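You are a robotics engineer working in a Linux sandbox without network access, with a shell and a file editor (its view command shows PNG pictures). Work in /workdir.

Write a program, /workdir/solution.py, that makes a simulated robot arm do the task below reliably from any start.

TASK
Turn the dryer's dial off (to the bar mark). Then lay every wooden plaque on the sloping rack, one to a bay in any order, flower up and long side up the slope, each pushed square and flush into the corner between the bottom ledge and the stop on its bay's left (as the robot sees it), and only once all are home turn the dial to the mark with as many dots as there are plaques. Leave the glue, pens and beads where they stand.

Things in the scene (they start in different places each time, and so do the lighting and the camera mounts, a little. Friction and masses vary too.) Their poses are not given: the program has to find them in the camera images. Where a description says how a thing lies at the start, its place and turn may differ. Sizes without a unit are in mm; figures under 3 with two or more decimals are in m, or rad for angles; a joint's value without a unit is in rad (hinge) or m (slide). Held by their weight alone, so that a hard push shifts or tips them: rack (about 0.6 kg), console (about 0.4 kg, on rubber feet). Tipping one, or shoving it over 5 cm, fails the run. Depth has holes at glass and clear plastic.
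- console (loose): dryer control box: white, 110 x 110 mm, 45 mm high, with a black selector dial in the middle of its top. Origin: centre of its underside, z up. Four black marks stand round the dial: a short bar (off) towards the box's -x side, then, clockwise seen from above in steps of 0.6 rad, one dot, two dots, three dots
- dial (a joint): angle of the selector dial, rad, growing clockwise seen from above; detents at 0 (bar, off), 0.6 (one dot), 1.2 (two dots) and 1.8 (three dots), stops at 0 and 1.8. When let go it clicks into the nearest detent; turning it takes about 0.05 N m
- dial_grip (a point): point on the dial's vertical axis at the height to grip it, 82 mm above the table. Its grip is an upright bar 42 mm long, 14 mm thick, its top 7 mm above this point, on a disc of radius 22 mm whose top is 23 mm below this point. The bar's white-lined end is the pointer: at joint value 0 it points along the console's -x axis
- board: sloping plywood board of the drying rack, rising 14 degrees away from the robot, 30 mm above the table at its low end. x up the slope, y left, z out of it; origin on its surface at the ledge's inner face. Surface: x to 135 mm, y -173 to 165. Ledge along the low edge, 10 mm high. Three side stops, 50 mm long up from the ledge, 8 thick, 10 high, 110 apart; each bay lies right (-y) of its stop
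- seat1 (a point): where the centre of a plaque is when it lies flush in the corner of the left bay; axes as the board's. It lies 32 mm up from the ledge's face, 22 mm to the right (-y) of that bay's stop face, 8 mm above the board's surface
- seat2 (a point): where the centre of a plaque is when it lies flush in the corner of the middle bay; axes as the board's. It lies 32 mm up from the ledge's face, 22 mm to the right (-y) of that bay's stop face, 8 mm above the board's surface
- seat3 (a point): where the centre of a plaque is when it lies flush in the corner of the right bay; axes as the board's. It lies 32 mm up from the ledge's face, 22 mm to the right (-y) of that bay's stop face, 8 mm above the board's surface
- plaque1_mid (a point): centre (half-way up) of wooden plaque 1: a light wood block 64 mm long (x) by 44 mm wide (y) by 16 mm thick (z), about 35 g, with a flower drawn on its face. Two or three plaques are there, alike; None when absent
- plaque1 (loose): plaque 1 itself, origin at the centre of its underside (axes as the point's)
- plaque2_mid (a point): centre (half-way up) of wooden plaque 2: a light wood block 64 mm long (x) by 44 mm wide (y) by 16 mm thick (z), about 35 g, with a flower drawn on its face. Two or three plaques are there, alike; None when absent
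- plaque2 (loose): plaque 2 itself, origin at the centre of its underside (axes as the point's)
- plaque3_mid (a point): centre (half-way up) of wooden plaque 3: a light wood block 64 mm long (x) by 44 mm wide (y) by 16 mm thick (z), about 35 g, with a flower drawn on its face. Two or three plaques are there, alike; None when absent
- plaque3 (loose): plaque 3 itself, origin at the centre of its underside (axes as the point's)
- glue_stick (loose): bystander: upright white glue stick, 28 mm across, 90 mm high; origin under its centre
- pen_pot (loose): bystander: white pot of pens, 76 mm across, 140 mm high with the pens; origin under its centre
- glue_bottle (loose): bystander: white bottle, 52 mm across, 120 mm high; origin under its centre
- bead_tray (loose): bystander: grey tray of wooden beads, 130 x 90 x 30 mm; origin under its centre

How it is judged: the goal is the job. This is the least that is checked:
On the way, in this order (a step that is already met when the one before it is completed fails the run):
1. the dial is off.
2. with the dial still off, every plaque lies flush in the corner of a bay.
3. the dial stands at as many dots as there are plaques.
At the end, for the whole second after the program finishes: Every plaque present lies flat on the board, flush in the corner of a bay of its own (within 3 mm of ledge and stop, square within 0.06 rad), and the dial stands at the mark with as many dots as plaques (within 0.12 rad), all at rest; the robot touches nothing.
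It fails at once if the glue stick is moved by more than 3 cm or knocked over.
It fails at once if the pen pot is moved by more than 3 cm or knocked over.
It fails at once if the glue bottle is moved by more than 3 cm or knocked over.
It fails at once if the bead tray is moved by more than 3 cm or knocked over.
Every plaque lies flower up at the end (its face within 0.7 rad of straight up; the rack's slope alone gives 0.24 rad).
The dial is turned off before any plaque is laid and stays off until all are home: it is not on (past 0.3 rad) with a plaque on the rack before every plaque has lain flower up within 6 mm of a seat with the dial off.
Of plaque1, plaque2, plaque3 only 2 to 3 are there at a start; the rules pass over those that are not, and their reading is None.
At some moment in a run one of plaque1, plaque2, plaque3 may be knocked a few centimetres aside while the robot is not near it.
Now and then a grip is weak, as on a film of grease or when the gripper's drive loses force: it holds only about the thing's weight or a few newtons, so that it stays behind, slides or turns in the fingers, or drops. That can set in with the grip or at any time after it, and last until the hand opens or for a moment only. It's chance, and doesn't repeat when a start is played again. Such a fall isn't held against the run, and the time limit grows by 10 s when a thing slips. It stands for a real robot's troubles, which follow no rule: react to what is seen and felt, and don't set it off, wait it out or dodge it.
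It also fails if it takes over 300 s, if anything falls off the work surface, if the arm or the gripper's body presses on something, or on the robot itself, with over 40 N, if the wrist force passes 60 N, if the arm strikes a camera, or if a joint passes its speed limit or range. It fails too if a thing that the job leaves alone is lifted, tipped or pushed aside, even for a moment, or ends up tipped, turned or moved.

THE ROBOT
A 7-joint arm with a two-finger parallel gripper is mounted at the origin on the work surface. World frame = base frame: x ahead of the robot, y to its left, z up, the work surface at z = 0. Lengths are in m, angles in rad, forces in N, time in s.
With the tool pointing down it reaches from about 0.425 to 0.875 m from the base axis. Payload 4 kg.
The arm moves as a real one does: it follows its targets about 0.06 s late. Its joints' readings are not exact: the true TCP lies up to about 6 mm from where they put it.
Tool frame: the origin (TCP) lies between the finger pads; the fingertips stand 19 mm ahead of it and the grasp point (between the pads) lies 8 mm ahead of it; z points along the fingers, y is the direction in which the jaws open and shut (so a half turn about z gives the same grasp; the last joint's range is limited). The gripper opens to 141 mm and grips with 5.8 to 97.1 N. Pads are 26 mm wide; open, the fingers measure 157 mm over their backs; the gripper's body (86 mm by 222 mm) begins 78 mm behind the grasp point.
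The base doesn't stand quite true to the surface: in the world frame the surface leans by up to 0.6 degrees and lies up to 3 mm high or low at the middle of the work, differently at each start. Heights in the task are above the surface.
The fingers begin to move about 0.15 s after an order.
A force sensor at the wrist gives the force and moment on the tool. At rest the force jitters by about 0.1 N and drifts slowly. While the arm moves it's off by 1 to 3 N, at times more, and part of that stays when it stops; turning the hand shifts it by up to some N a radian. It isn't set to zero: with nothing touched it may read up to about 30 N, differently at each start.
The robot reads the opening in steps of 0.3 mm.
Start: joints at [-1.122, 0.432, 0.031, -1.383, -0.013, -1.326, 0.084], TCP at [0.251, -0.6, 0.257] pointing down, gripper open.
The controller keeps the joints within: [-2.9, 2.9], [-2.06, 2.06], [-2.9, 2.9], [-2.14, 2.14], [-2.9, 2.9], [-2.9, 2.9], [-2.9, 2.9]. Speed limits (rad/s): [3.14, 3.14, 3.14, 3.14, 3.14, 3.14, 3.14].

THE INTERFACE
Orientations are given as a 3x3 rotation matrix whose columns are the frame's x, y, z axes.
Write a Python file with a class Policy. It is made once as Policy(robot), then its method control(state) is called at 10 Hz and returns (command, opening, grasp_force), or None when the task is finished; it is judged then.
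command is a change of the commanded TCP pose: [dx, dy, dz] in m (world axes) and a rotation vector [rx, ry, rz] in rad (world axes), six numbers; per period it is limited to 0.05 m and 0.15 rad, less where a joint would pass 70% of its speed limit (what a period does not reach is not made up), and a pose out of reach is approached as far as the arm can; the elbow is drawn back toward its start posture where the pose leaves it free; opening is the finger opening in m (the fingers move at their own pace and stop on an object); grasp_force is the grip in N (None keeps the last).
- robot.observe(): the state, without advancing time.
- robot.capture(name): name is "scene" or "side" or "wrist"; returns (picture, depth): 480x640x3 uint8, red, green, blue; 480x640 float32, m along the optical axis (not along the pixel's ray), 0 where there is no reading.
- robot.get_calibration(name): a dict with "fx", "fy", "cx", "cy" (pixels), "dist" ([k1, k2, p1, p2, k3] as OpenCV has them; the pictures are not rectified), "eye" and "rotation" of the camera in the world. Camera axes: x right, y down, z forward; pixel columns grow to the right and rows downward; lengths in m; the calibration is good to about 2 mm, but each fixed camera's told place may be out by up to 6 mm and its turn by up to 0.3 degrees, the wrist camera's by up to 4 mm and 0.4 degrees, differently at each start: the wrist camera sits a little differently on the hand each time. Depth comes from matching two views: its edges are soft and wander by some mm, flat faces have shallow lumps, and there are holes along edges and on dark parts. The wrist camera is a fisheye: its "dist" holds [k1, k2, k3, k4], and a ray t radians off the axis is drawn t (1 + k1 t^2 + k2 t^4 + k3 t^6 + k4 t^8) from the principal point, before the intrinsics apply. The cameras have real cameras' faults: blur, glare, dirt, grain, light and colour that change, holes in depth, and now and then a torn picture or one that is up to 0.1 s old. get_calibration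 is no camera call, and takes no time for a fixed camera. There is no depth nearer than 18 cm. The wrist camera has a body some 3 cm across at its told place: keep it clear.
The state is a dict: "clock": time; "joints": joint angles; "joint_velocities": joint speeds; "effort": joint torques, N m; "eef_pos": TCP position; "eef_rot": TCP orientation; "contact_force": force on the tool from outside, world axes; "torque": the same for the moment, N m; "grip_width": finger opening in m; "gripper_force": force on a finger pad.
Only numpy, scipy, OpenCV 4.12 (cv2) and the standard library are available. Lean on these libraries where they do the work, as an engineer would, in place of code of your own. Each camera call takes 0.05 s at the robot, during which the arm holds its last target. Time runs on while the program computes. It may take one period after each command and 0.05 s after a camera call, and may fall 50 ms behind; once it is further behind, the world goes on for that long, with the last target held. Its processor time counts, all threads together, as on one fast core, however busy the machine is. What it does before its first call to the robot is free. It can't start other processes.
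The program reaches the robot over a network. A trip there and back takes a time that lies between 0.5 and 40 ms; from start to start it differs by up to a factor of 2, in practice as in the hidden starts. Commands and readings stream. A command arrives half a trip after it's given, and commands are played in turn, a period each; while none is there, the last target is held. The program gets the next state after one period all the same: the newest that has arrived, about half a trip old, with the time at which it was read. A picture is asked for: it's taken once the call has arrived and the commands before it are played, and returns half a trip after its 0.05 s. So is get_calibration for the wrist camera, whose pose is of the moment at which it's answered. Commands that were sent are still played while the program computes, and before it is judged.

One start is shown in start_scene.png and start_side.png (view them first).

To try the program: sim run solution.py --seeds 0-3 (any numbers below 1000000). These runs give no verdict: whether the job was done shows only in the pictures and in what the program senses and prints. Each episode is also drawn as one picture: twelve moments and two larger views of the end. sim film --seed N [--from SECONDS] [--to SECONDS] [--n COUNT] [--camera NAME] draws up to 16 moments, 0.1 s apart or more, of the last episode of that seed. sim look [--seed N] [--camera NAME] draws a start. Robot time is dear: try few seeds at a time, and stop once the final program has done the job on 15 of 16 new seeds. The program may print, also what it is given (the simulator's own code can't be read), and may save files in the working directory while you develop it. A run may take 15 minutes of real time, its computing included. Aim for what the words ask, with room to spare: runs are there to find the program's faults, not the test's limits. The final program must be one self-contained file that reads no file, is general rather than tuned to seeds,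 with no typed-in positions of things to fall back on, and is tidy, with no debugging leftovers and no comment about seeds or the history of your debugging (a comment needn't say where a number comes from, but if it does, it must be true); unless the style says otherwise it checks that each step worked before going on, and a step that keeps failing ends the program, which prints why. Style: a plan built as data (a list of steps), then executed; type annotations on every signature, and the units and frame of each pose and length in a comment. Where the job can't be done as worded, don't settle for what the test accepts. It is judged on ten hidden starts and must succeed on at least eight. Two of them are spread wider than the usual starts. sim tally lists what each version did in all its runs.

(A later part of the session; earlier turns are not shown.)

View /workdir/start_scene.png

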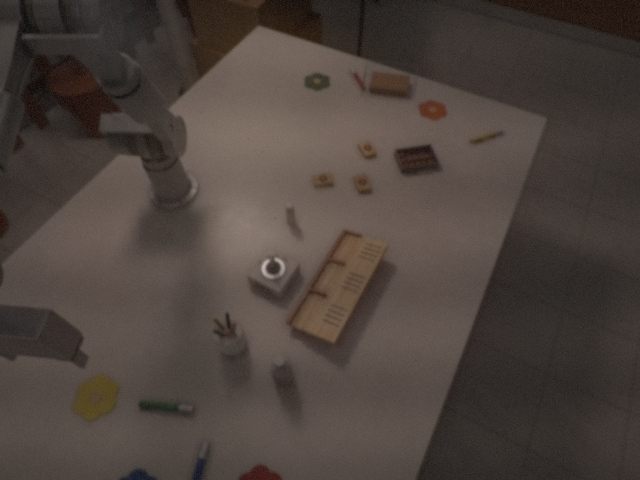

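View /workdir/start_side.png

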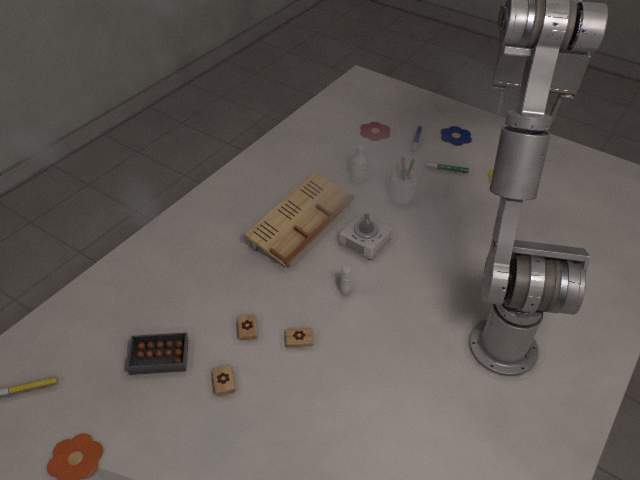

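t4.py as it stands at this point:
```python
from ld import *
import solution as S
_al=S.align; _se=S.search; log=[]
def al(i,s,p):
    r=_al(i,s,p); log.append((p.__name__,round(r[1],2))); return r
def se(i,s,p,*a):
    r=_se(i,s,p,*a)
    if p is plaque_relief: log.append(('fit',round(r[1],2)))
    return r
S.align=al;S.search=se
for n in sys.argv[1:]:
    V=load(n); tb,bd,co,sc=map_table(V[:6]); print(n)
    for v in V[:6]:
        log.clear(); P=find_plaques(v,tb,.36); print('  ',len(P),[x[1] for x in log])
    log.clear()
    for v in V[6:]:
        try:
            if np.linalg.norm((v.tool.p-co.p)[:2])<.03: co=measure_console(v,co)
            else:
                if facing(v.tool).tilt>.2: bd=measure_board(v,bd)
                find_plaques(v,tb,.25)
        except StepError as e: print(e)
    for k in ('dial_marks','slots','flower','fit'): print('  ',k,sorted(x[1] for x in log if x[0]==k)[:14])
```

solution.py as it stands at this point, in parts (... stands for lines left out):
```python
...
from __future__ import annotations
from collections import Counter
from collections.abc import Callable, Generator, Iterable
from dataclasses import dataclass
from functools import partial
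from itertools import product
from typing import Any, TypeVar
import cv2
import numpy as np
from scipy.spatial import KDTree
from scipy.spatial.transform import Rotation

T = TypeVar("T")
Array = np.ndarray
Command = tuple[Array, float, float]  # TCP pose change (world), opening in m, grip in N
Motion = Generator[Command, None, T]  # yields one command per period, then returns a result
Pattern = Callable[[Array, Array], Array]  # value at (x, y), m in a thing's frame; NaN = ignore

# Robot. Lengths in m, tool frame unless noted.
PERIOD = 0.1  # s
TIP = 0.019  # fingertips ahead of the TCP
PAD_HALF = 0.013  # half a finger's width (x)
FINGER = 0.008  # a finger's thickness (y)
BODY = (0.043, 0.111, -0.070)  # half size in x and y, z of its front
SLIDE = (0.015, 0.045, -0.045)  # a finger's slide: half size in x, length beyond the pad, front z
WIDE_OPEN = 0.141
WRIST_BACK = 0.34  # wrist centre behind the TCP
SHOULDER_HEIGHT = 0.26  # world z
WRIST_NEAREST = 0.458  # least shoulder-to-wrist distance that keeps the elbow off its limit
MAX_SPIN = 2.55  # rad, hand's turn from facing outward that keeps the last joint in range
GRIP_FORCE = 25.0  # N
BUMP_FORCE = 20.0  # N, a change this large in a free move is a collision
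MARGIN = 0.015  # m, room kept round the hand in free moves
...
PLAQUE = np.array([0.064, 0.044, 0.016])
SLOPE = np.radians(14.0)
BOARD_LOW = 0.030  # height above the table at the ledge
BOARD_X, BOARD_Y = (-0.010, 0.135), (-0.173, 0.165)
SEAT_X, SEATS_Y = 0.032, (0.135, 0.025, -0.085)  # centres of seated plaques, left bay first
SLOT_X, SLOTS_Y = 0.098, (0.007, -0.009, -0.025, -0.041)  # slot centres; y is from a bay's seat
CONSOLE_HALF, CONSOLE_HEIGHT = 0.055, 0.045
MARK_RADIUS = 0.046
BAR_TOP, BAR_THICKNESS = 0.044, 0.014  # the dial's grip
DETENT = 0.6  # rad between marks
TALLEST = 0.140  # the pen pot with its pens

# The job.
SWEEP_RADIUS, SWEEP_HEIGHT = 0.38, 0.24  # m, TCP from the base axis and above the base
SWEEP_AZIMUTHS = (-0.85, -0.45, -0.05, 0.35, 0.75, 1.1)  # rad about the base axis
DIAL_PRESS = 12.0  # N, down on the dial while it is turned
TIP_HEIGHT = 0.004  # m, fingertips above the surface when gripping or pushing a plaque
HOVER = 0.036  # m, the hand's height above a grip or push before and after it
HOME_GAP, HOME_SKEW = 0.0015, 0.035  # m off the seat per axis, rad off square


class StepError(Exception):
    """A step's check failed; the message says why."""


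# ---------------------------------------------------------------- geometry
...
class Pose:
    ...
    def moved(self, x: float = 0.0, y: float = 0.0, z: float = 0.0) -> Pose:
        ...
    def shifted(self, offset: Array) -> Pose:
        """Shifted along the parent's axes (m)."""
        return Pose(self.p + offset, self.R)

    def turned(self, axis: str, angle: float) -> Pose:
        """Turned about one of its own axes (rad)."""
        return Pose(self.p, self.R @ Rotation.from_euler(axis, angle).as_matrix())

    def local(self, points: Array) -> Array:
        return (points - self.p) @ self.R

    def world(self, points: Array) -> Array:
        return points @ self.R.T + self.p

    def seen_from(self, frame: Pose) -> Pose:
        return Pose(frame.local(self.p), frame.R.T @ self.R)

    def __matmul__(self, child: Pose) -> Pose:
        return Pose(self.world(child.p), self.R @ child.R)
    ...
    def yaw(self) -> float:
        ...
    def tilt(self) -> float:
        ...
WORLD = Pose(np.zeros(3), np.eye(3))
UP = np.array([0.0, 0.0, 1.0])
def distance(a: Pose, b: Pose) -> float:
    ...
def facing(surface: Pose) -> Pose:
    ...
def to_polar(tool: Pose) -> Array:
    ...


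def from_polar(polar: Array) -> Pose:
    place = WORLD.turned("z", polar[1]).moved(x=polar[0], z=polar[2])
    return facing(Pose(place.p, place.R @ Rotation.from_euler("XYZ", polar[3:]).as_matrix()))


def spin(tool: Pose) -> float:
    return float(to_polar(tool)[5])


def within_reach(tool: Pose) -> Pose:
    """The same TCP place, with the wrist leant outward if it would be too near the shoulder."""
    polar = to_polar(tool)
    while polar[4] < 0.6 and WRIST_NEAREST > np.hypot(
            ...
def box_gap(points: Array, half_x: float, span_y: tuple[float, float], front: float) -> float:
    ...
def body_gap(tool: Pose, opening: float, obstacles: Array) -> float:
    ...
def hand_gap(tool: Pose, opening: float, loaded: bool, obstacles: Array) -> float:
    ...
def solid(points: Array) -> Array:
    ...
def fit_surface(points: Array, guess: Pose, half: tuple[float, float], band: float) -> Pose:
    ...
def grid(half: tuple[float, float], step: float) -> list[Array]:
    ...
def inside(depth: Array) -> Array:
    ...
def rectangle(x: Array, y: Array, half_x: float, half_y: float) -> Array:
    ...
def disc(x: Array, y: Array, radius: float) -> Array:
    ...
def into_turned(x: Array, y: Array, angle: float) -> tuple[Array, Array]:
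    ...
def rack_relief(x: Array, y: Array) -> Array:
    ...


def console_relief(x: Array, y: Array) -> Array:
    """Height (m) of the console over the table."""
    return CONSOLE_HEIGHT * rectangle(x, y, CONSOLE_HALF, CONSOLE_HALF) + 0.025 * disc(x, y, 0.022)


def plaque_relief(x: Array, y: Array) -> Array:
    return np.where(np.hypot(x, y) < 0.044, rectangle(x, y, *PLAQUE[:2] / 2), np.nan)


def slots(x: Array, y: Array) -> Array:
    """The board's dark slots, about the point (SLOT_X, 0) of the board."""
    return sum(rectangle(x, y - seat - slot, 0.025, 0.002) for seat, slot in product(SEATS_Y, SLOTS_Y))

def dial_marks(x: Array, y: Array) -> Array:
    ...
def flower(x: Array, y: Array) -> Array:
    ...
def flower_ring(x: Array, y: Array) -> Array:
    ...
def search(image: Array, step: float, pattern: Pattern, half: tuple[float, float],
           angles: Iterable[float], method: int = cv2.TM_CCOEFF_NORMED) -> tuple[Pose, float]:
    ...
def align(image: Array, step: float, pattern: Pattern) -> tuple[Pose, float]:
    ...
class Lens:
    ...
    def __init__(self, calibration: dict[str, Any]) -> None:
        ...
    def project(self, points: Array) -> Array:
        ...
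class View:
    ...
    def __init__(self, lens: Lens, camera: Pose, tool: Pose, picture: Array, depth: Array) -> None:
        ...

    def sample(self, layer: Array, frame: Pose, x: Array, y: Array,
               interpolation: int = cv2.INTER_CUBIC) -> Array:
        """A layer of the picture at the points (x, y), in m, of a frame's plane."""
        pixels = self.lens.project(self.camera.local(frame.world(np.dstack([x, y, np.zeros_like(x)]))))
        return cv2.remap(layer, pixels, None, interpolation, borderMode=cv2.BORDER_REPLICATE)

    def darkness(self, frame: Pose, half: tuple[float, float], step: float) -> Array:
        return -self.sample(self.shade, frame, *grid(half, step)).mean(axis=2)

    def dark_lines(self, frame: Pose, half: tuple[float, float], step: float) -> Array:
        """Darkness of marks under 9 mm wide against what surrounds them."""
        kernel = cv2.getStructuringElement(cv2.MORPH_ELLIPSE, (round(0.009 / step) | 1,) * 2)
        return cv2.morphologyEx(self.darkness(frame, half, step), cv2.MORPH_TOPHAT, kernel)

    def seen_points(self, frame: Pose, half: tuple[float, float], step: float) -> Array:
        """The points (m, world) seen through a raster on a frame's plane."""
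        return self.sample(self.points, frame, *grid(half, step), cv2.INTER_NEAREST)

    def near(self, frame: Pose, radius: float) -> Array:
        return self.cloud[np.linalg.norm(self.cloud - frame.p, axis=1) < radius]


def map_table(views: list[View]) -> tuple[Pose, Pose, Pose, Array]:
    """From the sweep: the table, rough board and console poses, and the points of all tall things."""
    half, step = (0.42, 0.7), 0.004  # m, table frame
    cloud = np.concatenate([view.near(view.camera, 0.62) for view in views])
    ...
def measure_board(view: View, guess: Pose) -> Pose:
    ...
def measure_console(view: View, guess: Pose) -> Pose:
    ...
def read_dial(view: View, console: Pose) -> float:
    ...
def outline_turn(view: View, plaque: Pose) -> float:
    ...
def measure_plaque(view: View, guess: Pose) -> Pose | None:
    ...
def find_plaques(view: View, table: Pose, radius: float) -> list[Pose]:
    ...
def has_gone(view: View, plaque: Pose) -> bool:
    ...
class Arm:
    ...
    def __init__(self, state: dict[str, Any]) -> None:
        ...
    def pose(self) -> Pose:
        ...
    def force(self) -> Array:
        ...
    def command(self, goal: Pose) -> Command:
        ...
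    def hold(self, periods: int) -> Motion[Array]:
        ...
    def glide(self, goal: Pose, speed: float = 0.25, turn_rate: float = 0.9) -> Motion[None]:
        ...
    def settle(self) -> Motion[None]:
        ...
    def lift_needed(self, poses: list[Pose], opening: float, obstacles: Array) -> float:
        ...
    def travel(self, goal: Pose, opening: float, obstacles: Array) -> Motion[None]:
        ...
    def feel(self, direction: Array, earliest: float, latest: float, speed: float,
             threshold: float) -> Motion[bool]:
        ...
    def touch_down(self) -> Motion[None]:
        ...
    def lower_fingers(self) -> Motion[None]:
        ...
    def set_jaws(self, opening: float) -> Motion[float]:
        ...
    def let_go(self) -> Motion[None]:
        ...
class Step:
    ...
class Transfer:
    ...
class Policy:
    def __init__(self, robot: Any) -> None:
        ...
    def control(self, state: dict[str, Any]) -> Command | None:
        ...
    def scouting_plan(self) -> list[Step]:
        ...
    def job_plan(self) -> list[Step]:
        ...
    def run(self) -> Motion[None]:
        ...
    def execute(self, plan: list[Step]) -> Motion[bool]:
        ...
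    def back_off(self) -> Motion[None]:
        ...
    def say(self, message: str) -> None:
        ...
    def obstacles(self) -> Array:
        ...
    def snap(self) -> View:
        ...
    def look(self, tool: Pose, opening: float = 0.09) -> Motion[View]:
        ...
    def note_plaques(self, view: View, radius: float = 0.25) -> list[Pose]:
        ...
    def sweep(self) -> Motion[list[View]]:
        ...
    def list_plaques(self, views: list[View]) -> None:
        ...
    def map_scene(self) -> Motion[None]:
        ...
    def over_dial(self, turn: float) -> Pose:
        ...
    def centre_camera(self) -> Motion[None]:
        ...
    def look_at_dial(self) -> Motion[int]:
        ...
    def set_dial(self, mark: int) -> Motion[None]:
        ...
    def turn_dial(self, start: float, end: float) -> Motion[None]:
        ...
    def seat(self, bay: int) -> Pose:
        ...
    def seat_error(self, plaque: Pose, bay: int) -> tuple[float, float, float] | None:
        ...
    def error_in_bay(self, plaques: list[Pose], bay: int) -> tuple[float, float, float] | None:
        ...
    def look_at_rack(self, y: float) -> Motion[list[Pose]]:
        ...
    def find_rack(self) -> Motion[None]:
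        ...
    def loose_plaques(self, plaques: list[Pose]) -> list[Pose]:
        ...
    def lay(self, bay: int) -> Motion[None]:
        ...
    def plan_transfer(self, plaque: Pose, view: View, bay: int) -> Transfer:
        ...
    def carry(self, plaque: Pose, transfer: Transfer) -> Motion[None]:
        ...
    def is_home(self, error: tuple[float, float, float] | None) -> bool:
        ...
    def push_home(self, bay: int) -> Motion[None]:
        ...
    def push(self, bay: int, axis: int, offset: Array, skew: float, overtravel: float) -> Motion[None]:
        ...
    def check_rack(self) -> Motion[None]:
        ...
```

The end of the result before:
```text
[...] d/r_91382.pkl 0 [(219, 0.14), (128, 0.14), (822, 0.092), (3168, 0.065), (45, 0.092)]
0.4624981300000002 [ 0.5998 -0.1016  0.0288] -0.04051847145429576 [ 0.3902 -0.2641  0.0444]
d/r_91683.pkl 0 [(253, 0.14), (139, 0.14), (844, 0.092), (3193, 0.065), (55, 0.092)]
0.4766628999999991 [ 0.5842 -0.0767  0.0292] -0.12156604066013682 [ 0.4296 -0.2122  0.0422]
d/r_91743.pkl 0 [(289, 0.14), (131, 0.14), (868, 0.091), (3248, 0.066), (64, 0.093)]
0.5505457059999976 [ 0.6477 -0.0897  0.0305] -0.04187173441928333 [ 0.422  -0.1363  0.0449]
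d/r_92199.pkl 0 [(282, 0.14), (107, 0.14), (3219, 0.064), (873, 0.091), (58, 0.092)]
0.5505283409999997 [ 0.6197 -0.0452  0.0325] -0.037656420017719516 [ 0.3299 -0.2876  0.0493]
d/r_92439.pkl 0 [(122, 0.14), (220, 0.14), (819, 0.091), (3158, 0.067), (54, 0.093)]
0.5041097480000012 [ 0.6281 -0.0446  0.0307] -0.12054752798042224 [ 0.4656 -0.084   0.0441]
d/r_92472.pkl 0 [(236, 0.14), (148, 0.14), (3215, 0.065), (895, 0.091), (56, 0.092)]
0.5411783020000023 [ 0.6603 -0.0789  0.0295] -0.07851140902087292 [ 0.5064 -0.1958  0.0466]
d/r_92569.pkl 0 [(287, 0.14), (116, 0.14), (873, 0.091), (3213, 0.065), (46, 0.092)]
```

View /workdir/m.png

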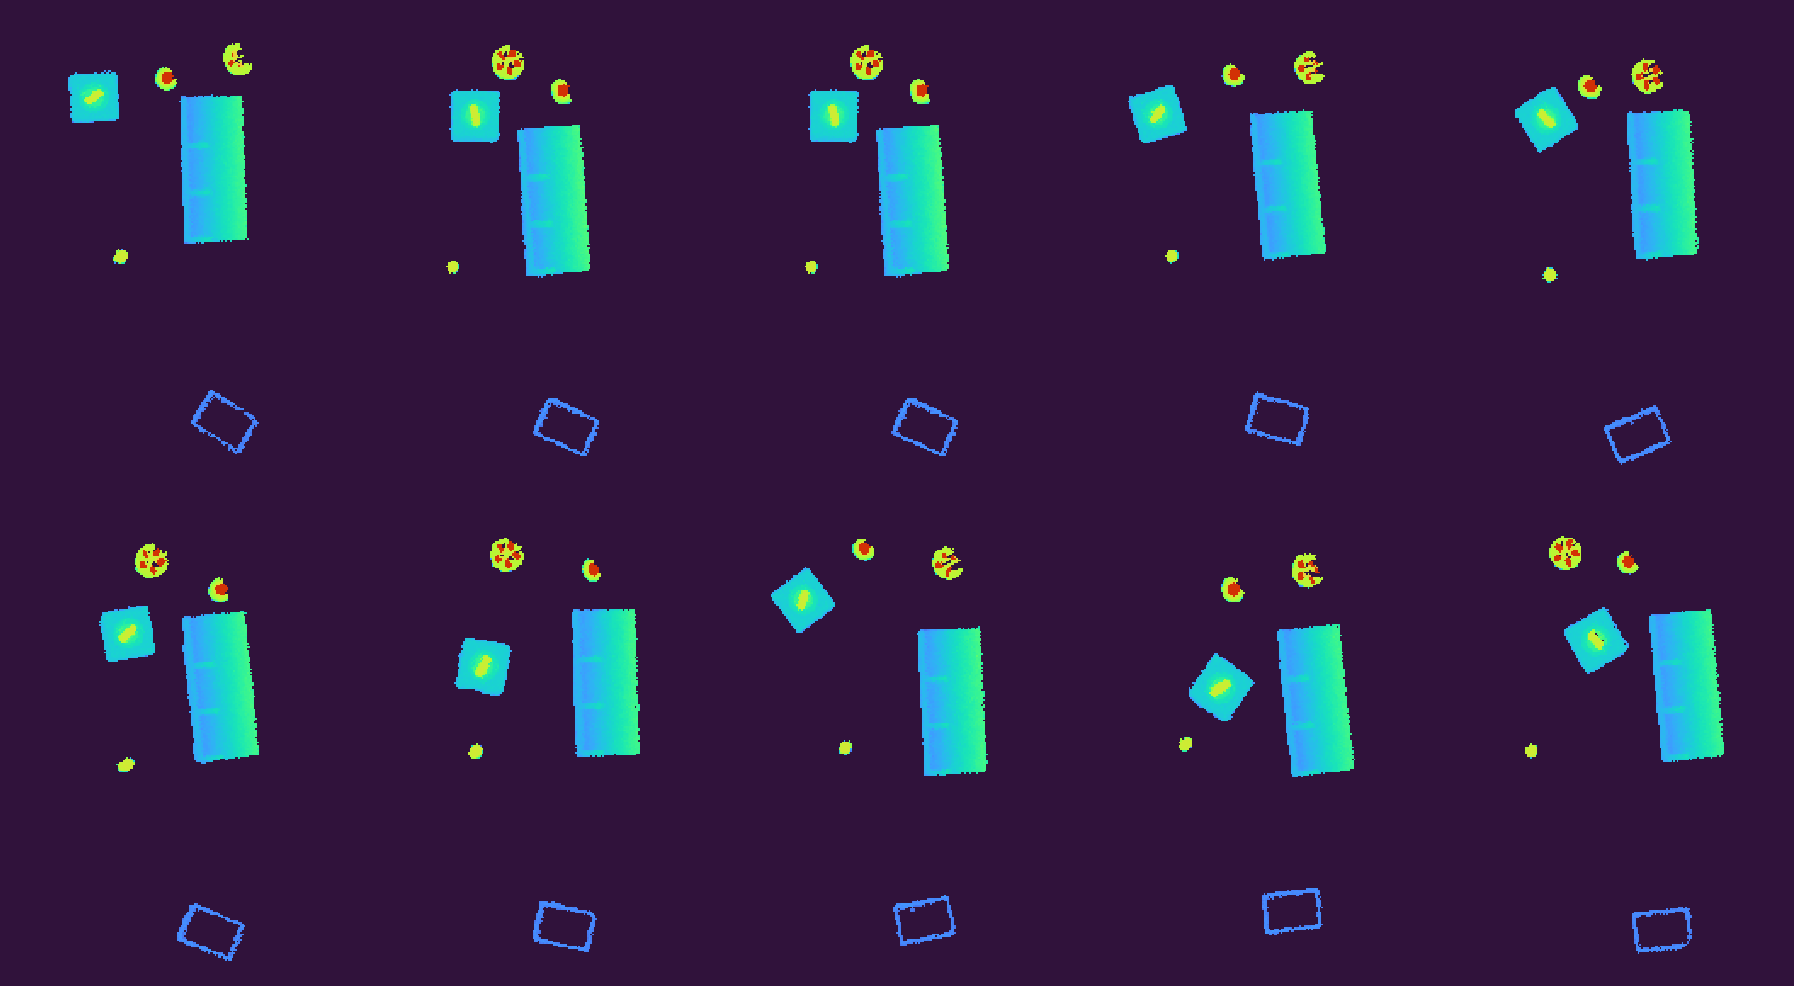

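```bash
cd /workdir; awk 'length>120{print FILENAME": "FNR": "length}' solution.py; sed -n '/^class Arm/,$p' solution.py
```

```text
solution.py: 869: 121
class Arm:
    """Motions of the arm and gripper, each a generator of commands."""

    def __init__(self, state: dict[str, Any]) -> None:
        self.state = state
        self.target = self.pose  # the commanded TCP pose, as far as it is known
        self.opening = WIDE_OPEN  # m
        self.load: float | None = None  # m, width of the plaque being carried

    @property
    def pose(self) -> Pose:
        return Pose(np.array(self.state["eef_pos"]), np.array(self.state["eef_rot"]))

    @property
    def force(self) -> Array:
        """N, world axes, not zeroed."""
        return np.array(self.state["contact_force"])

    def command(self, goal: Pose) -> Command:
        """The command for one period that sends the TCP to the goal, unless the load is lost."""
        if self.load is not None and self.state["grip_width"] < self.load - 0.01:
            raise StepError("the plaque slipped out of the fingers")
        turn = Rotation.from_matrix(goal.R @ self.target.R.T).as_rotvec()
        change, self.target = np.r_[goal.p - self.target.p, turn], goal
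        return change, self.opening, GRIP_FORCE

    def hold(self, periods: int) -> Motion[Array]:
        """Stand still; returns the mean force (N, world)."""
        forces = []
        for _ in range(periods):
            yield self.command(self.target)
            forces.append(self.force)
        return np.mean(forces, axis=0)

    def glide(self, goal: Pose, speed: float = 0.25, turn_rate: float = 0.9) -> Motion[None]:
        """Move smoothly round the base axis to the goal, at these mean speeds (m/s, rad/s)."""
        start = to_polar(self.target)
        way = to_polar(goal) - start
        length = np.linalg.norm(way[:3] * (1.0, start[0], 1.0))
        angle = np.linalg.norm(way[3:]) + abs(way[1])
        if length < 0.0002 and angle < 0.001:
            return
        periods = int(max(length / speed, angle / turn_rate, 2.5 * np.sqrt(length)) / PERIOD) + 1
        unloaded = self.force
        for s in np.arange(1, periods + 1) / periods:
            yield self.command(from_polar(start + way * s * s * (3 - 2 * s)))
            if np.linalg.norm(self.force - unloaded) > BUMP_FORCE:
                raise StepError("the hand bumped into something")

    def settle(self) -> Motion[None]:
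        """Come to rest in free space, and make up what the arm falls short of its target."""
        goal = self.target
        for _ in range(3):
            yield from self.hold(3)
            miss = Rotation.from_matrix(goal.R @ self.pose.R.T).magnitude()
            if distance(goal, self.pose) < 0.0015 and miss < 0.008:
                return
            yield from self.hold(2)
            self.target = self.pose
            yield from self.glide(goal)
        if distance(goal, self.pose) > 0.006:
            raise StepError("the arm cannot reach its goal")

    def lift_needed(self, poses: list[Pose], opening: float, obstacles: Array) -> float:
        """How far (m) the poses must be raised for the hand to be clear at all of them."""
        lift = 0.0
        for pose in poses:
            while hand_gap(pose.shifted(UP * lift), opening, self.load is not None, obstacles) < MARGIN:
                lift += 0.005
        return lift

    def travel(self, goal: Pose, opening: float, obstacles: Array) -> Motion[None]:
        """Go up, across and down to the goal, no higher than the obstacle points demand."""
        start, end = to_polar(self.target), to_polar(goal)
        start[2] = end[2] = max(start[2], end[2])
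        count = int(distance(self.target, goal) / 0.015 + abs(end[5] - start[5]) / 0.12) + 2
        way = [from_polar(polar) for polar in np.linspace(start, end, count)]
        lift = UP * self.lift_needed(way, max(opening, self.state["grip_width"]), obstacles)
        yield from self.glide(way[0].shifted(lift))
        self.opening = opening
        yield from self.glide(way[-1].shifted(lift))
        yield from self.glide(goal)
        yield from self.settle()

    def feel(self, direction: Array, earliest: float, latest: float, speed: float,
             threshold: float) -> Motion[bool]:
        """Advance along a unit direction (world) until it is resisted with the threshold force (N).

        The contact is due between `earliest` and `latest` m of travel; that stretch is taken at
        `speed` m/s. Returns whether there was contact, and leaves the arm not pressing.
        """
        start, done, touched = self.target, 0.0, False
        for end, pace, limit in ((earliest, 0.023, 5.0), (latest, speed, threshold)):
            free = yield from self.hold(2)
            while done < end and not touched:
                done = min(end, done + pace * PERIOD)
                yield self.command(start.shifted(direction * done))
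                if (free - self.force) @ direction > limit:
                    touched = (free - (yield from self.hold(1))) @ direction > limit
            if touched:
                yield self.command(start.shifted(direction * ((self.pose.p - start.p) @ direction)))
                break
        return touched

    def touch_down(self) -> Motion[None]:
        """From hovering, advance the hand until it or its load touches."""
        if not (yield from self.feel(self.target.R[:, 2], HOVER - 0.007, HOVER + 0.01, 0.007, 2.0)):
            raise StepError("no surface was felt under the hand")

    def lower_fingers(self) -> Motion[None]:
        """From hovering, bring the fingertips to just above the surface."""
        yield from self.touch_down()
        yield from self.glide(self.target.moved(z=-TIP_HEIGHT))
        yield from self.hold(1)

    def set_jaws(self, opening: float) -> Motion[float]:
        """Move the fingers until they stop; returns the gap between them (m)."""
        self.opening = opening
        yield from self.hold(3)
        for _ in range(15):
            before = self.state["grip_width"]
            yield from self.hold(1)
            if abs(self.state["grip_width"] - before) < 0.0004:
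                break
        return self.state["grip_width"]

    def let_go(self) -> Motion[None]:
        """Loosen the fingers and draw them back clear of what they held."""
        self.load = None
        yield from self.set_jaws(min(self.state["grip_width"] + 0.009, WIDE_OPEN))
        yield from self.glide(self.target.moved(z=-HOVER), speed=0.08)


# ---------------------------------------------------------------- the job

@dataclass(frozen=True)
class Step:
    """One step of the plan. Its action checks its own result and raises StepError if it is bad."""
    name: str
    action: Callable[[], Motion[None]]
    resume_at: str | None = None  # the step to go back to on failure; None repeats this one
    tries: int = 4


@dataclass(frozen=True)
class Transfer:
    """How to move a plaque: tool poses with the fingertips down on the surface at either end."""
    pick: Pose
    place: Pose
    width: float  # m, of the plaque between the jaws


class Policy:
    def __init__(self, robot: Any) -> None:
        self.robot = robot
        self.arm = Arm(robot.observe())
        self.lens = Lens(robot.get_calibration("wrist"))
        self.mount_error = np.zeros(3)  # m, tool frame: true minus told place of the camera
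        self.table = self.board = self.console = WORLD  # set by the sweep
        self.scenery = np.empty((0, 3))  # m, world: points on the tops of tall things
        self.plaques: list[Pose] = []  # as last seen
        self.count = 0
        self.dial: int | None = None  # the mark last read, 0 = off
        self.attempt = 0  # failures so far of the running step; it varies the viewpoints
        self.program = self.run()

    def control(self, state: dict[str, Any]) -> Command | None:
        self.arm.state = state
        return next(self.program, None)

    # ---- plan

    def scouting_plan(self) -> list[Step]:
        return [Step("map the table", self.map_scene),
                Step("centre the camera", self.centre_camera)]

    def job_plan(self) -> list[Step]:
        plan = [Step("dial off", partial(self.set_dial, 0), tries=5),
                Step("find the rack", self.find_rack)]
        for bay in range(self.count):
            lay = f"lay a plaque in bay {bay + 1}"
            plan += [Step(lay, partial(self.lay, bay), tries=7),
                     Step(f"push home in bay {bay + 1}", partial(self.push_home, bay), lay, tries=5)]
        return plan + [Step("check all are home", self.check_rack, "dial off"),
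                       Step(f"dial to {self.count} dots", partial(self.set_dial, self.count), tries=5),
                       Step("check all are still home", self.check_rack, "dial off")]

    def run(self) -> Motion[None]:
        yield from self.arm.hold(4)
        self.arm.target = self.arm.pose
        if (yield from self.execute(self.scouting_plan())) and (yield from self.execute(self.job_plan())):
            self.say("job done")

    def execute(self, plan: list[Step]) -> Motion[bool]:
        """Run the steps in order; returns False once one has used up its tries."""
        names = [step.name for step in plan]
        failures: Counter[str] = Counter()
        index = 0
        while index < len(plan):
            step = plan[index]
            self.attempt = failures[step.name]
            try:
                yield from step.action()
                index += 1
            except StepError as error:
                failures[step.name] += 1
                self.say(f"'{step.name}' failed: {error}")
                yield from self.back_off()
                if failures[step.name] == step.tries:
                    self.say(f"giving up: '{step.name}' failed {step.tries} times")
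                    return False
                index = names.index(step.resume_at or step.name)
        return True

    def back_off(self) -> Motion[None]:
        """After a failure, free the hand and note where a dropped plaque should be sought."""
        arm = self.arm
        if arm.load is not None:
            x, y, _ = self.table.local(arm.pose.p)
            self.plaques.append(self.table.moved(x, y, PLAQUE[2]))
        arm.load = None
        yield from arm.set_jaws(min(arm.state["grip_width"] + 0.009, WIDE_OPEN))
        arm.target = arm.pose
        for _ in range(8):
            yield arm.command(arm.target.shifted(UP * 0.005))

    def say(self, message: str) -> None:
        print(f"{self.arm.state['clock']:6.1f} s  {message}")

    # ---- looking

    def obstacles(self) -> Array:
        """Points (m, world) on the tops of the tall things and of the plaques."""
        x, y = grid(PLAQUE[:2] / 2, 0.008)
        face = np.c_[x.ravel(), y.ravel(), np.zeros(x.size)]
        return np.concatenate([self.scenery] + [plaque.world(face) for plaque in self.plaques])

    def snap(self) -> View:
        """The median of three pictures, which drops a torn one. The arm must be at rest."""
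        pictures, depths = zip(*(self.robot.capture("wrist") for _ in range(3)))
        picture, depth = (np.maximum(np.minimum(a, b), np.minimum(np.maximum(a, b), c))
                          for a, b, c in (pictures, depths))
        told, tool = self.robot.get_calibration("wrist"), self.arm.pose
        camera = Pose(told["eye"] + tool.R @ self.mount_error, np.array(told["rotation"]))
        return View(self.lens, camera, tool, picture, depth)

    def look(self, tool: Pose, opening: float = 0.09) -> Motion[View]:
        """A view from this tool pose, raised if things are in the way and shifted on a retry."""
        aside = 0.02 * min(self.attempt, 1) * np.array([np.cos(2.4 * self.attempt), np.sin(2.4 * self.attempt), 0])
        tool, obstacles = within_reach(tool.shifted(aside)), self.obstacles()
        tool = tool.shifted(UP * self.arm.lift_needed([tool], opening, obstacles))
        yield from self.arm.travel(tool, opening, obstacles)
        yield from self.arm.hold(1)
        return self.snap()

    def note_plaques(self, view: View, radius: float = 0.25) -> list[Pose]:
        """Bring the list of plaques up to date; returns those measured in this view."""
        seen = find_plaques(view, self.table, radius)
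        self.plaques = seen + [old for old in self.plaques if not has_gone(view, old)
                               and all(distance(old, new) > 0.04 for new in seen)]
        return seen

    def sweep(self) -> Motion[list[View]]:
        """Views from an arc high over the work, taken from its nearer end."""
        azimuths = SWEEP_AZIMUTHS[::1 if self.arm.pose.p[1] < 0 else -1]
        views = []
        for azimuth in azimuths:
            tool = from_polar(np.array([SWEEP_RADIUS, azimuth, SWEEP_HEIGHT, 0, 0, 0]))
            views.append((yield from self.look(tool, WIDE_OPEN)))
        return views

    def list_plaques(self, views: list[View]) -> None:
        self.plaques = []
        for view in views:
            self.note_plaques(view, 0.45)

    def map_scene(self) -> Motion[None]:
        views = yield from self.sweep()
        self.table, self.board, self.console, self.scenery = map_table(views)
        self.list_plaques(views)
        self.count = len(self.plaques)
        if self.count not in (2, 3):
            raise StepError(f"{self.count} plaques were seen, not two or three")
        self.say(f"{self.count} plaques found")

    def over_dial(self, turn: float) -> Pose:
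        """The tool pose for looking at the dial, spun by `turn` (rad) from facing outward."""
        x, y, z = self.console.moved(z=0.09).p
        return from_polar(np.array([np.hypot(x, y), np.arctan2(y, x), z, 0, 0, turn]))

    def centre_camera(self) -> Motion[None]:
        """Find the camera's sideways mounting error: it shifts the console as the hand turns."""
        self.mount_error = np.zeros(3)
        places, axes = [], []
        for turn in (np.pi / 2, -np.pi / 2):
            view = yield from self.look(self.over_dial(turn), WIDE_OPEN)
            self.console = measure_console(view, self.console)
            places.append(self.console.p)
            axes.append(view.tool.R[:, :2])
        error = np.linalg.lstsq(axes[0] - axes[1], places[1] - places[0], rcond=None)[0]
        if np.linalg.norm(error) > 0.01:
            raise StepError("two views of the console disagree")
        self.mount_error = np.r_[error, 0.0]

    # ---- dial

    def look_at_dial(self) -> Motion[int]:
        """Measure the console afresh; returns the mark that the dial stands at."""
        turn = float(np.clip(spin(self.arm.target), -MAX_SPIN, MAX_SPIN))
        view = yield from self.look(self.over_dial(turn), WIDE_OPEN)
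        self.console = measure_console(view, self.console)
        angle = read_dial(view, self.console)
        mark = int(np.clip(round(angle / DETENT), 0, 3))
        if abs(angle - mark * DETENT) > 0.2:
            raise StepError(f"the dial reads {angle:.2f} rad, between two marks")
        self.say(f"dial at mark {mark} ({angle:.2f} rad)")
        return mark

    def set_dial(self, mark: int) -> Motion[None]:
        if self.dial == mark:
            return
        self.dial = None
        found = yield from self.look_at_dial()
        if found != mark:
            yield from self.turn_dial(found * DETENT, mark * DETENT)
            found = yield from self.look_at_dial()
        if found != mark:
            raise StepError(f"the dial stands at mark {found}, not {mark}")
        self.dial = mark

    def turn_dial(self, start: float, end: float) -> Motion[None]:
        """Grip the bar and turn it between these dial angles (rad).

        The hand yields to side forces and presses down, or the console would turn on its feet.
        """
        arm = self.arm
        swing = (end - start) - 0.04 * np.sign(end - start)  # short of the stops; the detent does the rest
        axis = self.console.moved(z=BAR_TOP - 0.017 + TIP)
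        grips = [facing(axis.turned("z", flip - start)) for flip in (0.0, np.pi)]
        grip = min(grips, key=lambda pose: abs(spin(pose) - swing / 2))
        yield from arm.travel(within_reach(grip).moved(z=-HOVER), 0.04, self.obstacles())
        yield from arm.glide(within_reach(grip), speed=0.04)
        yield from arm.settle()
        free = yield from arm.hold(2)
        width = yield from arm.set_jaws(0.0)
        if abs(width - BAR_THICKNESS) > 0.004:
            raise StepError(f"the fingers closed to {width * 1000:.0f} mm on the dial's grip")
        give = np.zeros(3)  # m, world
        for s in np.r_[np.zeros(8), np.linspace(0, 1, int(abs(swing) / 0.05) + 4), np.ones(3)]:
            excess = arm.force - free - DIAL_PRESS * UP
            give = np.clip(give + 0.00006 * (excess - np.clip(excess, -1.5, 1.5)), -0.007, 0.007)
            yield arm.command(within_reach(grip.turned("z", swing * s * s * (3 - 2 * s)).shifted(give)))
        yield from arm.let_go()

    # ---- plaques

    def seat(self, bay: int) -> Pose:
        """The pose of a plaque that is home in this bay."""
        return self.board.moved(SEAT_X, SEATS_Y[bay], PLAQUE[2])

    def seat_error(self, plaque: Pose, bay: int) -> tuple[float, float, float] | None:
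        """Gaps (m) to ledge and stop, and skew (rad), of a plaque that pushes can bring home here."""
        offset = plaque.seen_from(self.seat(bay))
        skew = (offset.yaw + np.pi / 2) % np.pi - np.pi / 2
        up, left, out = offset.p
        flat = abs(out) < 0.004 and offset.tilt < 0.1
        if flat and -0.006 < up < 0.028 and -0.006 < -left < 0.028 - 0.03 * abs(skew) and abs(skew) < 0.3:
            return up, -left, skew
        return None

    def error_in_bay(self, plaques: list[Pose], bay: int) -> tuple[float, float, float] | None:
        return next(filter(None, (self.seat_error(plaque, bay) for plaque in plaques)), None)

    def look_at_rack(self, y: float) -> Motion[list[Pose]]:
        """Measure the board from over this board y (m); returns the plaques in sight."""
        view = yield from self.look(facing(self.board.moved(0.005, y, 0.062)))
        self.board = measure_board(view, self.board)
        return self.note_plaques(view)

    def find_rack(self) -> Motion[None]:
        yield from self.look_at_rack(SEATS_Y[1])

    def loose_plaques(self, plaques: list[Pose]) -> list[Pose]:
        return [plaque for plaque in plaques
                if not any(self.seat_error(plaque, bay) for bay in range(self.count))]

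    def lay(self, bay: int) -> Motion[None]:
        """Fetch the nearest loose plaque and set it down in the bay, a little off the corner."""
        if not self.loose_plaques(self.plaques) and not self.error_in_bay(self.plaques, bay):
            self.list_plaques((yield from self.sweep()))
        if self.error_in_bay(self.plaques, bay):
            return
        if not self.loose_plaques(self.plaques):
            raise StepError("a plaque is missing or does not lie flower up")
        expected = min(self.loose_plaques(self.plaques), key=partial(distance, self.seat(bay)))
        x, y, z = expected.p
        view = yield from self.look(from_polar(np.array([np.hypot(x, y) - 0.035, np.arctan2(y, x), z + 0.075, 0, 0, 0])))
        self.plaques.remove(expected)
        seen = self.loose_plaques(self.note_plaques(view))
        if self.error_in_bay(self.plaques, bay):
            return
        plaque = min(seen, key=partial(distance, expected), default=None)
        if plaque is None or distance(plaque, expected) > 0.08:
            raise StepError("the plaque is not where it was expected")
        yield from self.carry(plaque, self.plan_transfer(plaque, view, bay))

    def plan_transfer(self, plaque: Pose, view: View, bay: int) -> Transfer:
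        """The grip with the most room at both ends; a plain one across the width if there is room."""
        around = plaque.local(view.near(plaque, 0.1))
        other = (np.abs(around[:, :2]) > PLAQUE[:2] / 2 + 0.005).any(axis=1)
        neighbours = plaque.world(solid(around[other & (around[:, 2] > 0.007 - PLAQUE[2])]))
        options = []
        for quarter, pitch, along, flip in product(range(4), (0.0, 0.25, -0.25), (0.0, 0.01, -0.01), (0.0, np.pi)):
            lengthwise = quarter % 2
            width = PLAQUE[1 - lengthwise]
            foot = plaque.turned("z", quarter * np.pi / 2).moved(along, 0, PAD_HALF * np.sin(abs(pitch)) - PLAQUE[2])
            pick = within_reach(facing(foot).turned("y", pitch).moved(z=-TIP))
            gaps = (0.017, -0.008) if lengthwise else (0.008, -0.017)  # m, board: room for the inner finger
            rest = self.seat(bay).moved(*gaps).turned("z", flip)
            held = pick.moved(z=-TIP_HEIGHT).seen_from(plaque)
            roll = np.arcsin(held.R[2, 1])  # rad; the closing jaws level the plaque by this much
            place = within_reach(rest @ held.turned("x", roll))
            turn = max(abs(spin(pick)), abs(spin(place)))
            if turn > MAX_SPIN:
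                continue
            cost = (0.1 * lengthwise + 0.6 * abs(pitch) + 2 * abs(roll) + 20 * abs(along)
                    + 0.02 * (abs(spin(pick)) + abs(spin(place))))
            options.append((cost, Transfer(pick, place, width)))
        best, best_score = None, -np.inf
        for cost, transfer in sorted(options, key=lambda option: option[0]):
            if 1.0 - cost <= best_score:
                break
            opening = transfer.width + 0.014
            body = min(body_gap(pose, opening, self.scenery) for pose in (transfer.pick, transfer.place))
            fingers = box_gap(transfer.pick.local(neighbours), PAD_HALF, (0.0, opening / 2 + FINGER), TIP)
            score = min(1.0, body / MARGIN, fingers / 0.005) - cost
            if body > 0.004 and score > best_score:
                best, best_score = transfer, score
        if best is None:
            raise StepError("there is no room for the hand round the plaque")
        return best

    def carry(self, plaque: Pose, transfer: Transfer) -> Motion[None]:
        arm = self.arm
        yield from arm.travel(transfer.pick.moved(z=-HOVER), transfer.width + 0.014, self.obstacles())
        yield from arm.lower_fingers()
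        width = yield from arm.set_jaws(0.0)
        if abs(width - transfer.width) > 0.004:
            raise StepError(f"the fingers closed to {width * 1000:.0f} mm on the plaque")
        self.plaques.remove(plaque)
        arm.load = width
        yield from arm.glide(arm.target.moved(z=-HOVER), speed=0.08)
        yield from arm.travel(transfer.place.moved(z=-HOVER), 0.0, self.obstacles())
        yield from arm.touch_down()
        self.plaques.append(arm.pose @ plaque.seen_from(transfer.pick.moved(z=-TIP_HEIGHT)))
        yield from arm.let_go()

    def is_home(self, error: tuple[float, float, float] | None) -> bool:
        return error is not None and max(map(abs, error[:2])) < HOME_GAP and abs(error[2]) < HOME_SKEW

    def push_home(self, bay: int) -> Motion[None]:
        """Push the plaque against stop and ledge, the wider gap first, until it is seen home."""
        for overtravel in (0.0012, 0.003, None):  # m; the rack slides under a push of 2 N or so
            error = self.error_in_bay((yield from self.look_at_rack(SEATS_Y[bay])), bay)
            if error is None:
                raise StepError("no plaque lies flat near the bay's corner")
            up, right, skew = error
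            self.say(f"bay {bay + 1}: {up * 1000:.1f} mm off the ledge, {right * 1000:.1f} mm off the stop, "
                     f"{skew:.3f} rad off square")
            if self.is_home(error):
                return
            if overtravel:
                offset = np.array([up, -right])  # m, board axes, from the seat
                for axis in np.argsort(-np.abs(offset)):
                    yield from self.push(bay, axis, offset, skew, overtravel)
                    offset[axis] = 0.0
        raise StepError("the plaque does not stay flush")

    def push(self, bay: int, axis: int, offset: Array, skew: float, overtravel: float) -> Motion[None]:
        """Push the plaque at this offset from its seat to the ledge (axis 0) or the stop (axis 1),
        until that is felt or the finger is `overtravel` m past where it should be."""
        arm = self.arm
        direction = (-self.board.R[:, 0], self.board.R[:, 1])[axis]
        run_up = 0.006 + abs(np.sin(skew)) * PLAQUE[1 - axis] / 2  # m from the finger to the plaque's side
        centre = self.seat(bay).moved(*offset, TIP - PLAQUE[2])
        options = []
        for quarter in (0, 1, -1):
            edge_on = abs(quarter) == axis  # the edges of both fingers push, else the back of one
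            opening, reach = (0.018, PAD_HALF) if edge_on else (0.0, FINGER)
            start = centre.shifted(-direction * (PLAQUE[axis] / 2 + reach + run_up))
            start = within_reach(facing(start.turned("z", quarter * np.pi / 2)))
            stroke = run_up + abs(offset[axis])
            room = min(body_gap(start.shifted(direction * s), opening, self.scenery) for s in (0.0, stroke))
            if abs(spin(start)) < MAX_SPIN:
                options.append((room, start, opening, stroke))
        room, start, opening, stroke = max(options, key=lambda option: min(option[0], MARGIN))
        if room < 0.004:
            raise StepError("there is no room for the hand to push")
        yield from arm.travel(start.moved(z=-HOVER), opening, self.obstacles())
        yield from arm.lower_fingers()
        yield from arm.feel(direction, stroke - 0.003, stroke + overtravel, 0.003, 1.3)
        yield from arm.glide(arm.target.shifted(-direction * 0.005))
        yield from arm.glide(arm.target.moved(z=-HOVER), speed=0.08)

    def check_rack(self) -> Motion[None]:
        seen = yield from self.look_at_rack(np.mean(SEATS_Y[:self.count]))
        for bay in range(self.count):
            if not self.is_home(self.error_in_bay(seen, bay)):
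                raise StepError(f"the plaque in bay {bay + 1} is not home")
```

```bash
cd /workdir; python3 - <<'E'
s=open('solution.py').read()
def rep(a,b):
    global s
    assert s.count(a)==1,a
    s=s.replace(a,b)
rep('''HOME_GAP, HOME_SKEW = 0.0015, 0.035  # m off the seat per axis, rad off square
''','''HOME = (0.0015, 0.0015, 0.035)  # largest SeatError at which pushing stops
STILL_HOME = (0.002, 0.002, 0.045)  # the same for later checks, with room for measuring noise
''')
rep('''# value at (x, y), m in a thing's frame; NaN = ignore
''','''# value at (x, y), m in a thing's frame; NaN = ignore
SeatError = tuple[float, float, float]  # a plaque's gaps (m, board axes) to ledge and stop, its skew (rad)
''')
s=s.replace("tuple[float, float, float] | None","SeatError | None")
rep('''"""Gaps (m) to ledge and stop, and skew (rad), of a plaque that pushes can bring home here."""''','''"""How far the plaque is off this bay's seat; None unless pushes can bring it home."""''')
rep('''    def is_home(self, error: SeatError | None) -> bool:
        return error is not None and max(map(abs, error[:2])) < HOME_GAP and abs(error[2]) < HOME_SKEW

''','')
rep('''            if self.is_home(error):
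''','''            if within(error, HOME if overtravel else STILL_HOME):
''')
rep("if not self.is_home(self.error_in_bay(seen, bay)):","if not within(self.error_in_bay(seen, bay), STILL_HOME):")
rep('''class Policy:
''','''def within(error: SeatError | None, limits: SeatError) -> bool:
    return error is not None and bool((np.abs(error) < limits).all())


class Policy:
''')
rep('''        view = yield from self.look(from_polar(np.array([np.hypot(x, y) - 0.035, np.arctan2(y, x), z + 0.075, 0, 0, 0])))
''','''        viewpoint = from_polar(np.array([np.hypot(x, y) - 0.035, np.arctan2(y, x), z + 0.075, 0, 0, 0]))
        view = yield from self.look(viewpoint)
''')
rep('''    def error_in_bay(self, plaques: list[Pose], bay: int) -> SeatError | None:
''','''    def error_in_bay(self, plaques: list[Pose], bay: int) -> SeatError | None:
        """The seat error of whichever of the plaques lies in this bay."""
''')
rep('''    def loose_plaques(self, plaques: list[Pose]) -> list[Pose]:
''','''    def loose_plaques(self, plaques: list[Pose]) -> list[Pose]:
        """Those of the plaques that lie in none of the bays to be filled."""
''')
rep('''    def carry(self, plaque: Pose, transfer: Transfer) -> Motion[None]:
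''','''    def carry(self, plaque: Pose, transfer: Transfer) -> Motion[None]:
        """Grip the plaque, take it across and set it down by touch."""
''')
rep('''    def set_dial(self, mark: int) -> Motion[None]:
''','''    def set_dial(self, mark: int) -> Motion[None]:
        """Turn the dial to the mark with this many dots (0 = off) and see that it stands there."""
''')
rep('''    def check_rack(self) -> Motion[None]:
''','''    def check_rack(self) -> Motion[None]:
        """See, in one picture, that every plaque is home."""
''')
rep('''    def map_scene(self) -> Motion[None]:
''','''    def map_scene(self) -> Motion[None]:
        """Find the table, rack, console and obstacles, and count the plaques."""
''')
rep('''"""Bring the list of plaques up to date; returns those measured in this view."""''','''"""Update the list of plaques within a radius (m) of the camera; returns those measured now."""''')
rep('''"""A view from this tool pose, raised if things are in the way and shifted on a retry."""''','''"""A view from this tool pose and opening (m), raised over obstacles and shifted on a retry."""''')
rep('''"""Push the plaque at this offset from its seat to the ledge (axis 0) or the stop (axis 1),
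        until that is felt or the finger is `overtravel` m past where it should be."""''','''"""Push a plaque to the ledge (axis 0) or the stop (axis 1).

        It lies `offset` (m, board x and y) and `skew` (rad) off its seat. The push ends when the
        contact is felt, or `overtravel` m past where it was due.
        """''')
rep('''        options = []
        for quarter, pitch, along, flip in''','''        options = []  # pitch: rad about the jaws' axis; along: m off the plaque's centre along the pads
        for quarter, pitch, along, flip in''')
rep("        axis = self.console.moved(z=BAR_TOP - 0.017 + TIP)\n","        axis = self.console.moved(z=BAR_TOP - 0.017 + TIP)  # TCP place: fingertips 0.017 m down the bar\n")
rep('''    def local(self, points: Array) -> Array:
''','''    def local(self, points: Array) -> Array:
        """Parent-frame points (m) in this frame."""
''')
rep('''    def world(self, points: Array) -> Array:
''','''    def world(self, points: Array) -> Array:
        """This frame's points (m) in the parent frame."""
''')
rep('''    def darkness(self, frame: Pose, half: tuple[float, float], step: float) -> Array:
''','''    def darkness(self, frame: Pose, half: tuple[float, float], step: float) -> Array:
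        """The picture rectified onto a frame's plane (half sizes and step in m); dark is high."""
''')
rep('''    def near(self, frame: Pose, radius: float) -> Array:
''','''    def near(self, frame: Pose, radius: float) -> Array:
        """The points (m, world) within a radius (m) of a frame's origin."""
''')
rep('''def plaque_relief(x: Array, y: Array) -> Array:
''','''def plaque_relief(x: Array, y: Array) -> Array:
    """1 on a plaque's face, 0 close round it."""
''')
rep('''def spin(tool: Pose) -> float:
''','''def spin(tool: Pose) -> float:
    """The hand's turn (rad, anticlockwise from above) from facing outward."""
''')
open('solution.py','w').write(s)
E
awk 'length>120' solution.py; python3 -c "import solution"; sim run solution.py --seeds 100-103 | tee v1.txt
```

```text
seed 100: ran (222.33 s, 9.71 s of it while the program computed)
  peaks (forces smoothed over 0.04 s; joint_speed as a share of its limit): {'wrist_N': 25.03, 'joint_speed': 0.41}
  printed:
      13.6 s  2 plaques found
      26.0 s  dial at mark 2 (1.22 rad)
      36.1 s  dial at mark 0 (0.00 rad)
      59.1 s  'push home in bay 1' failed: no plaque lies flat near the bay's corner
      62.1 s  bay 1: 10.6 mm off the ledge, 16.9 mm off the stop, -0.008 rad off square
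      79.7 s  'push home in bay 1' failed: no plaque lies flat near the bay's corner
      82.8 s  'push home in bay 1' failed: no plaque lies flat near the bay's corner
      85.9 s  bay 1: -0.4 mm off the ledge, 1.6 mm off the stop, -0.008 rad off square
     104.5 s  bay 1: -0.5 mm off the ledge, 0.2 mm off the stop, -0.003 rad off square
     123.1 s  bay 2: 5.7 mm off the ledge, 17.0 mm off the stop, -0.002 rad off square
     141.1 s  'push home in bay 2' failed: no plaque lies flat near the bay's corner
     145.8 s  bay 2: 0.3 mm off the ledge, 0.3 mm off the stop, 0.006 rad off square
     149.1 s  'check all are home' failed: the plaque in bay 1 is not home
     156.7 s  bay 1: -0.6 mm off the ledge, 0.3 mm off the stop, -0.002 rad off square
     160.3 s  bay 2: 0.3 mm off the ledge, 0.1 mm off the stop, 0.000 rad off square
     164.9 s  dial at mark 0 (0.02 rad)
     176.3 s  dial at mark 2 (1.18 rad)
     180.8 s  'check all are still home' failed: the plaque in bay 1 is not home
     184.7 s  dial at mark 2 (1.20 rad)
     193.9 s  dial at mark 0 (0.00 rad)
     198.9 s  bay 1: -0.5 mm off the ledge, 0.2 mm off the stop, -0.006 rad off square
     200.8 s  bay 2: 0.3 mm off the ledge, 0.1 mm off the stop, 0.000 rad off square
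     205.5 s  dial at mark 0 (0.02 rad)
     216.0 s  dial at mark 2 (1.18 rad)
     220.6 s  job done
seed 101: ran (132.79 s, 5.15 s of it while the program computed)
  peaks (forces smoothed over 0.04 s; joint_speed as a share of its limit): {'wrist_N': 16.25, 'joint_speed': 0.39}
  printed:
      12.2 s  2 plaques found
      23.9 s  dial at mark 3 (1.78 rad)
      34.2 s  dial at mark 0 (-0.04 rad)
      56.1 s  bay 1: 8.0 mm off the ledge, 16.3 mm off the stop, 0.007 rad off square
      74.6 s  bay 1: -0.1 mm off the ledge, 0.2 mm off the stop, 0.009 rad off square
      92.3 s  bay 2: 7.4 mm off the ledge, 15.9 mm off the stop, -0.006 rad off square
     111.2 s  bay 2: -0.2 mm off the ledge, 0.4 mm off the stop, -0.012 rad off square
     117.3 s  dial at mark 0 (0.02 rad)
     126.7 s  dial at mark 2 (1.18 rad)
     131.1 s  job done
seed 102: ran (163.52 s, 5.88 s of it while the program computed)
  peaks (forces smoothed over 0.04 s; joint_speed as a share of its limit): {'wrist_N': 26.41, 'joint_speed': 0.42}
  printed:
      12.3 s  3 plaques found
      24.2 s  dial at mark 3 (1.80 rad)
      34.9 s  dial at mark 0 (0.02 rad)
      54.8 s  bay 1: 15.7 mm off the ledge, 8.1 mm off the stop, -0.009 rad off square
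      72.7 s  bay 1: -0.3 mm off the ledge, -0.0 mm off the stop, 0.005 rad off square
      88.9 s  bay 2: 7.8 mm off the ledge, 17.3 mm off the stop, 0.003 rad off square
     106.7 s  bay 2: -0.0 mm off the ledge, 0.3 mm off the stop, -0.001 rad off square
     126.5 s  bay 3: 8.3 mm off the ledge, 18.2 mm off the stop, -0.005 rad off square
     143.3 s  bay 3: -0.3 mm off the ledge, 0.1 mm off the stop, 0.009 rad off square
     147.8 s  dial at mark 0 (0.04 rad)
     158.9 s  dial at mark 3 (1.78 rad)
     161.7 s  job done
seed 103: ran (138.33 s, 5.52 s of it while the program computed)
  peaks (forces smoothed over 0.04 s; joint_speed as a share of its limit): {'wrist_N': 24.49, 'joint_speed': 0.38}
  printed:
      12.4 s  2 plaques found
      24.9 s  dial at mark 2 (1.20 rad)
      34.7 s  dial at mark 0 (0.04 rad)
      58.7 s  bay 1: 10.2 mm off the ledge, 17.9 mm off the stop, -0.000 rad off square
      78.7 s  bay 1: -0.0 mm off the ledge, 0.3 mm off the stop, 0.002 rad off square
      99.2 s  bay 2: 9.2 mm off the ledge, 16.6 mm off the stop, 0.016 rad off square
     119.3 s  bay 2: -0.1 mm off the ledge, 0.8 mm off the stop, 0.003 rad off square
     124.0 s  dial at mark 0 (0.06 rad)
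     133.1 s  dial at mark 2 (1.20 rad)
     136.5 s  job done
seed 100 drawn, picture: /workdir/pics/film_18_100.png
seed 101 drawn, picture: /workdir/pics/film_18_101.png
seed 102 drawn, picture: /workdir/pics/film_18_102.png
seed 103 drawn, picture: /workdir/pics/film_18_103.png
4 run
```

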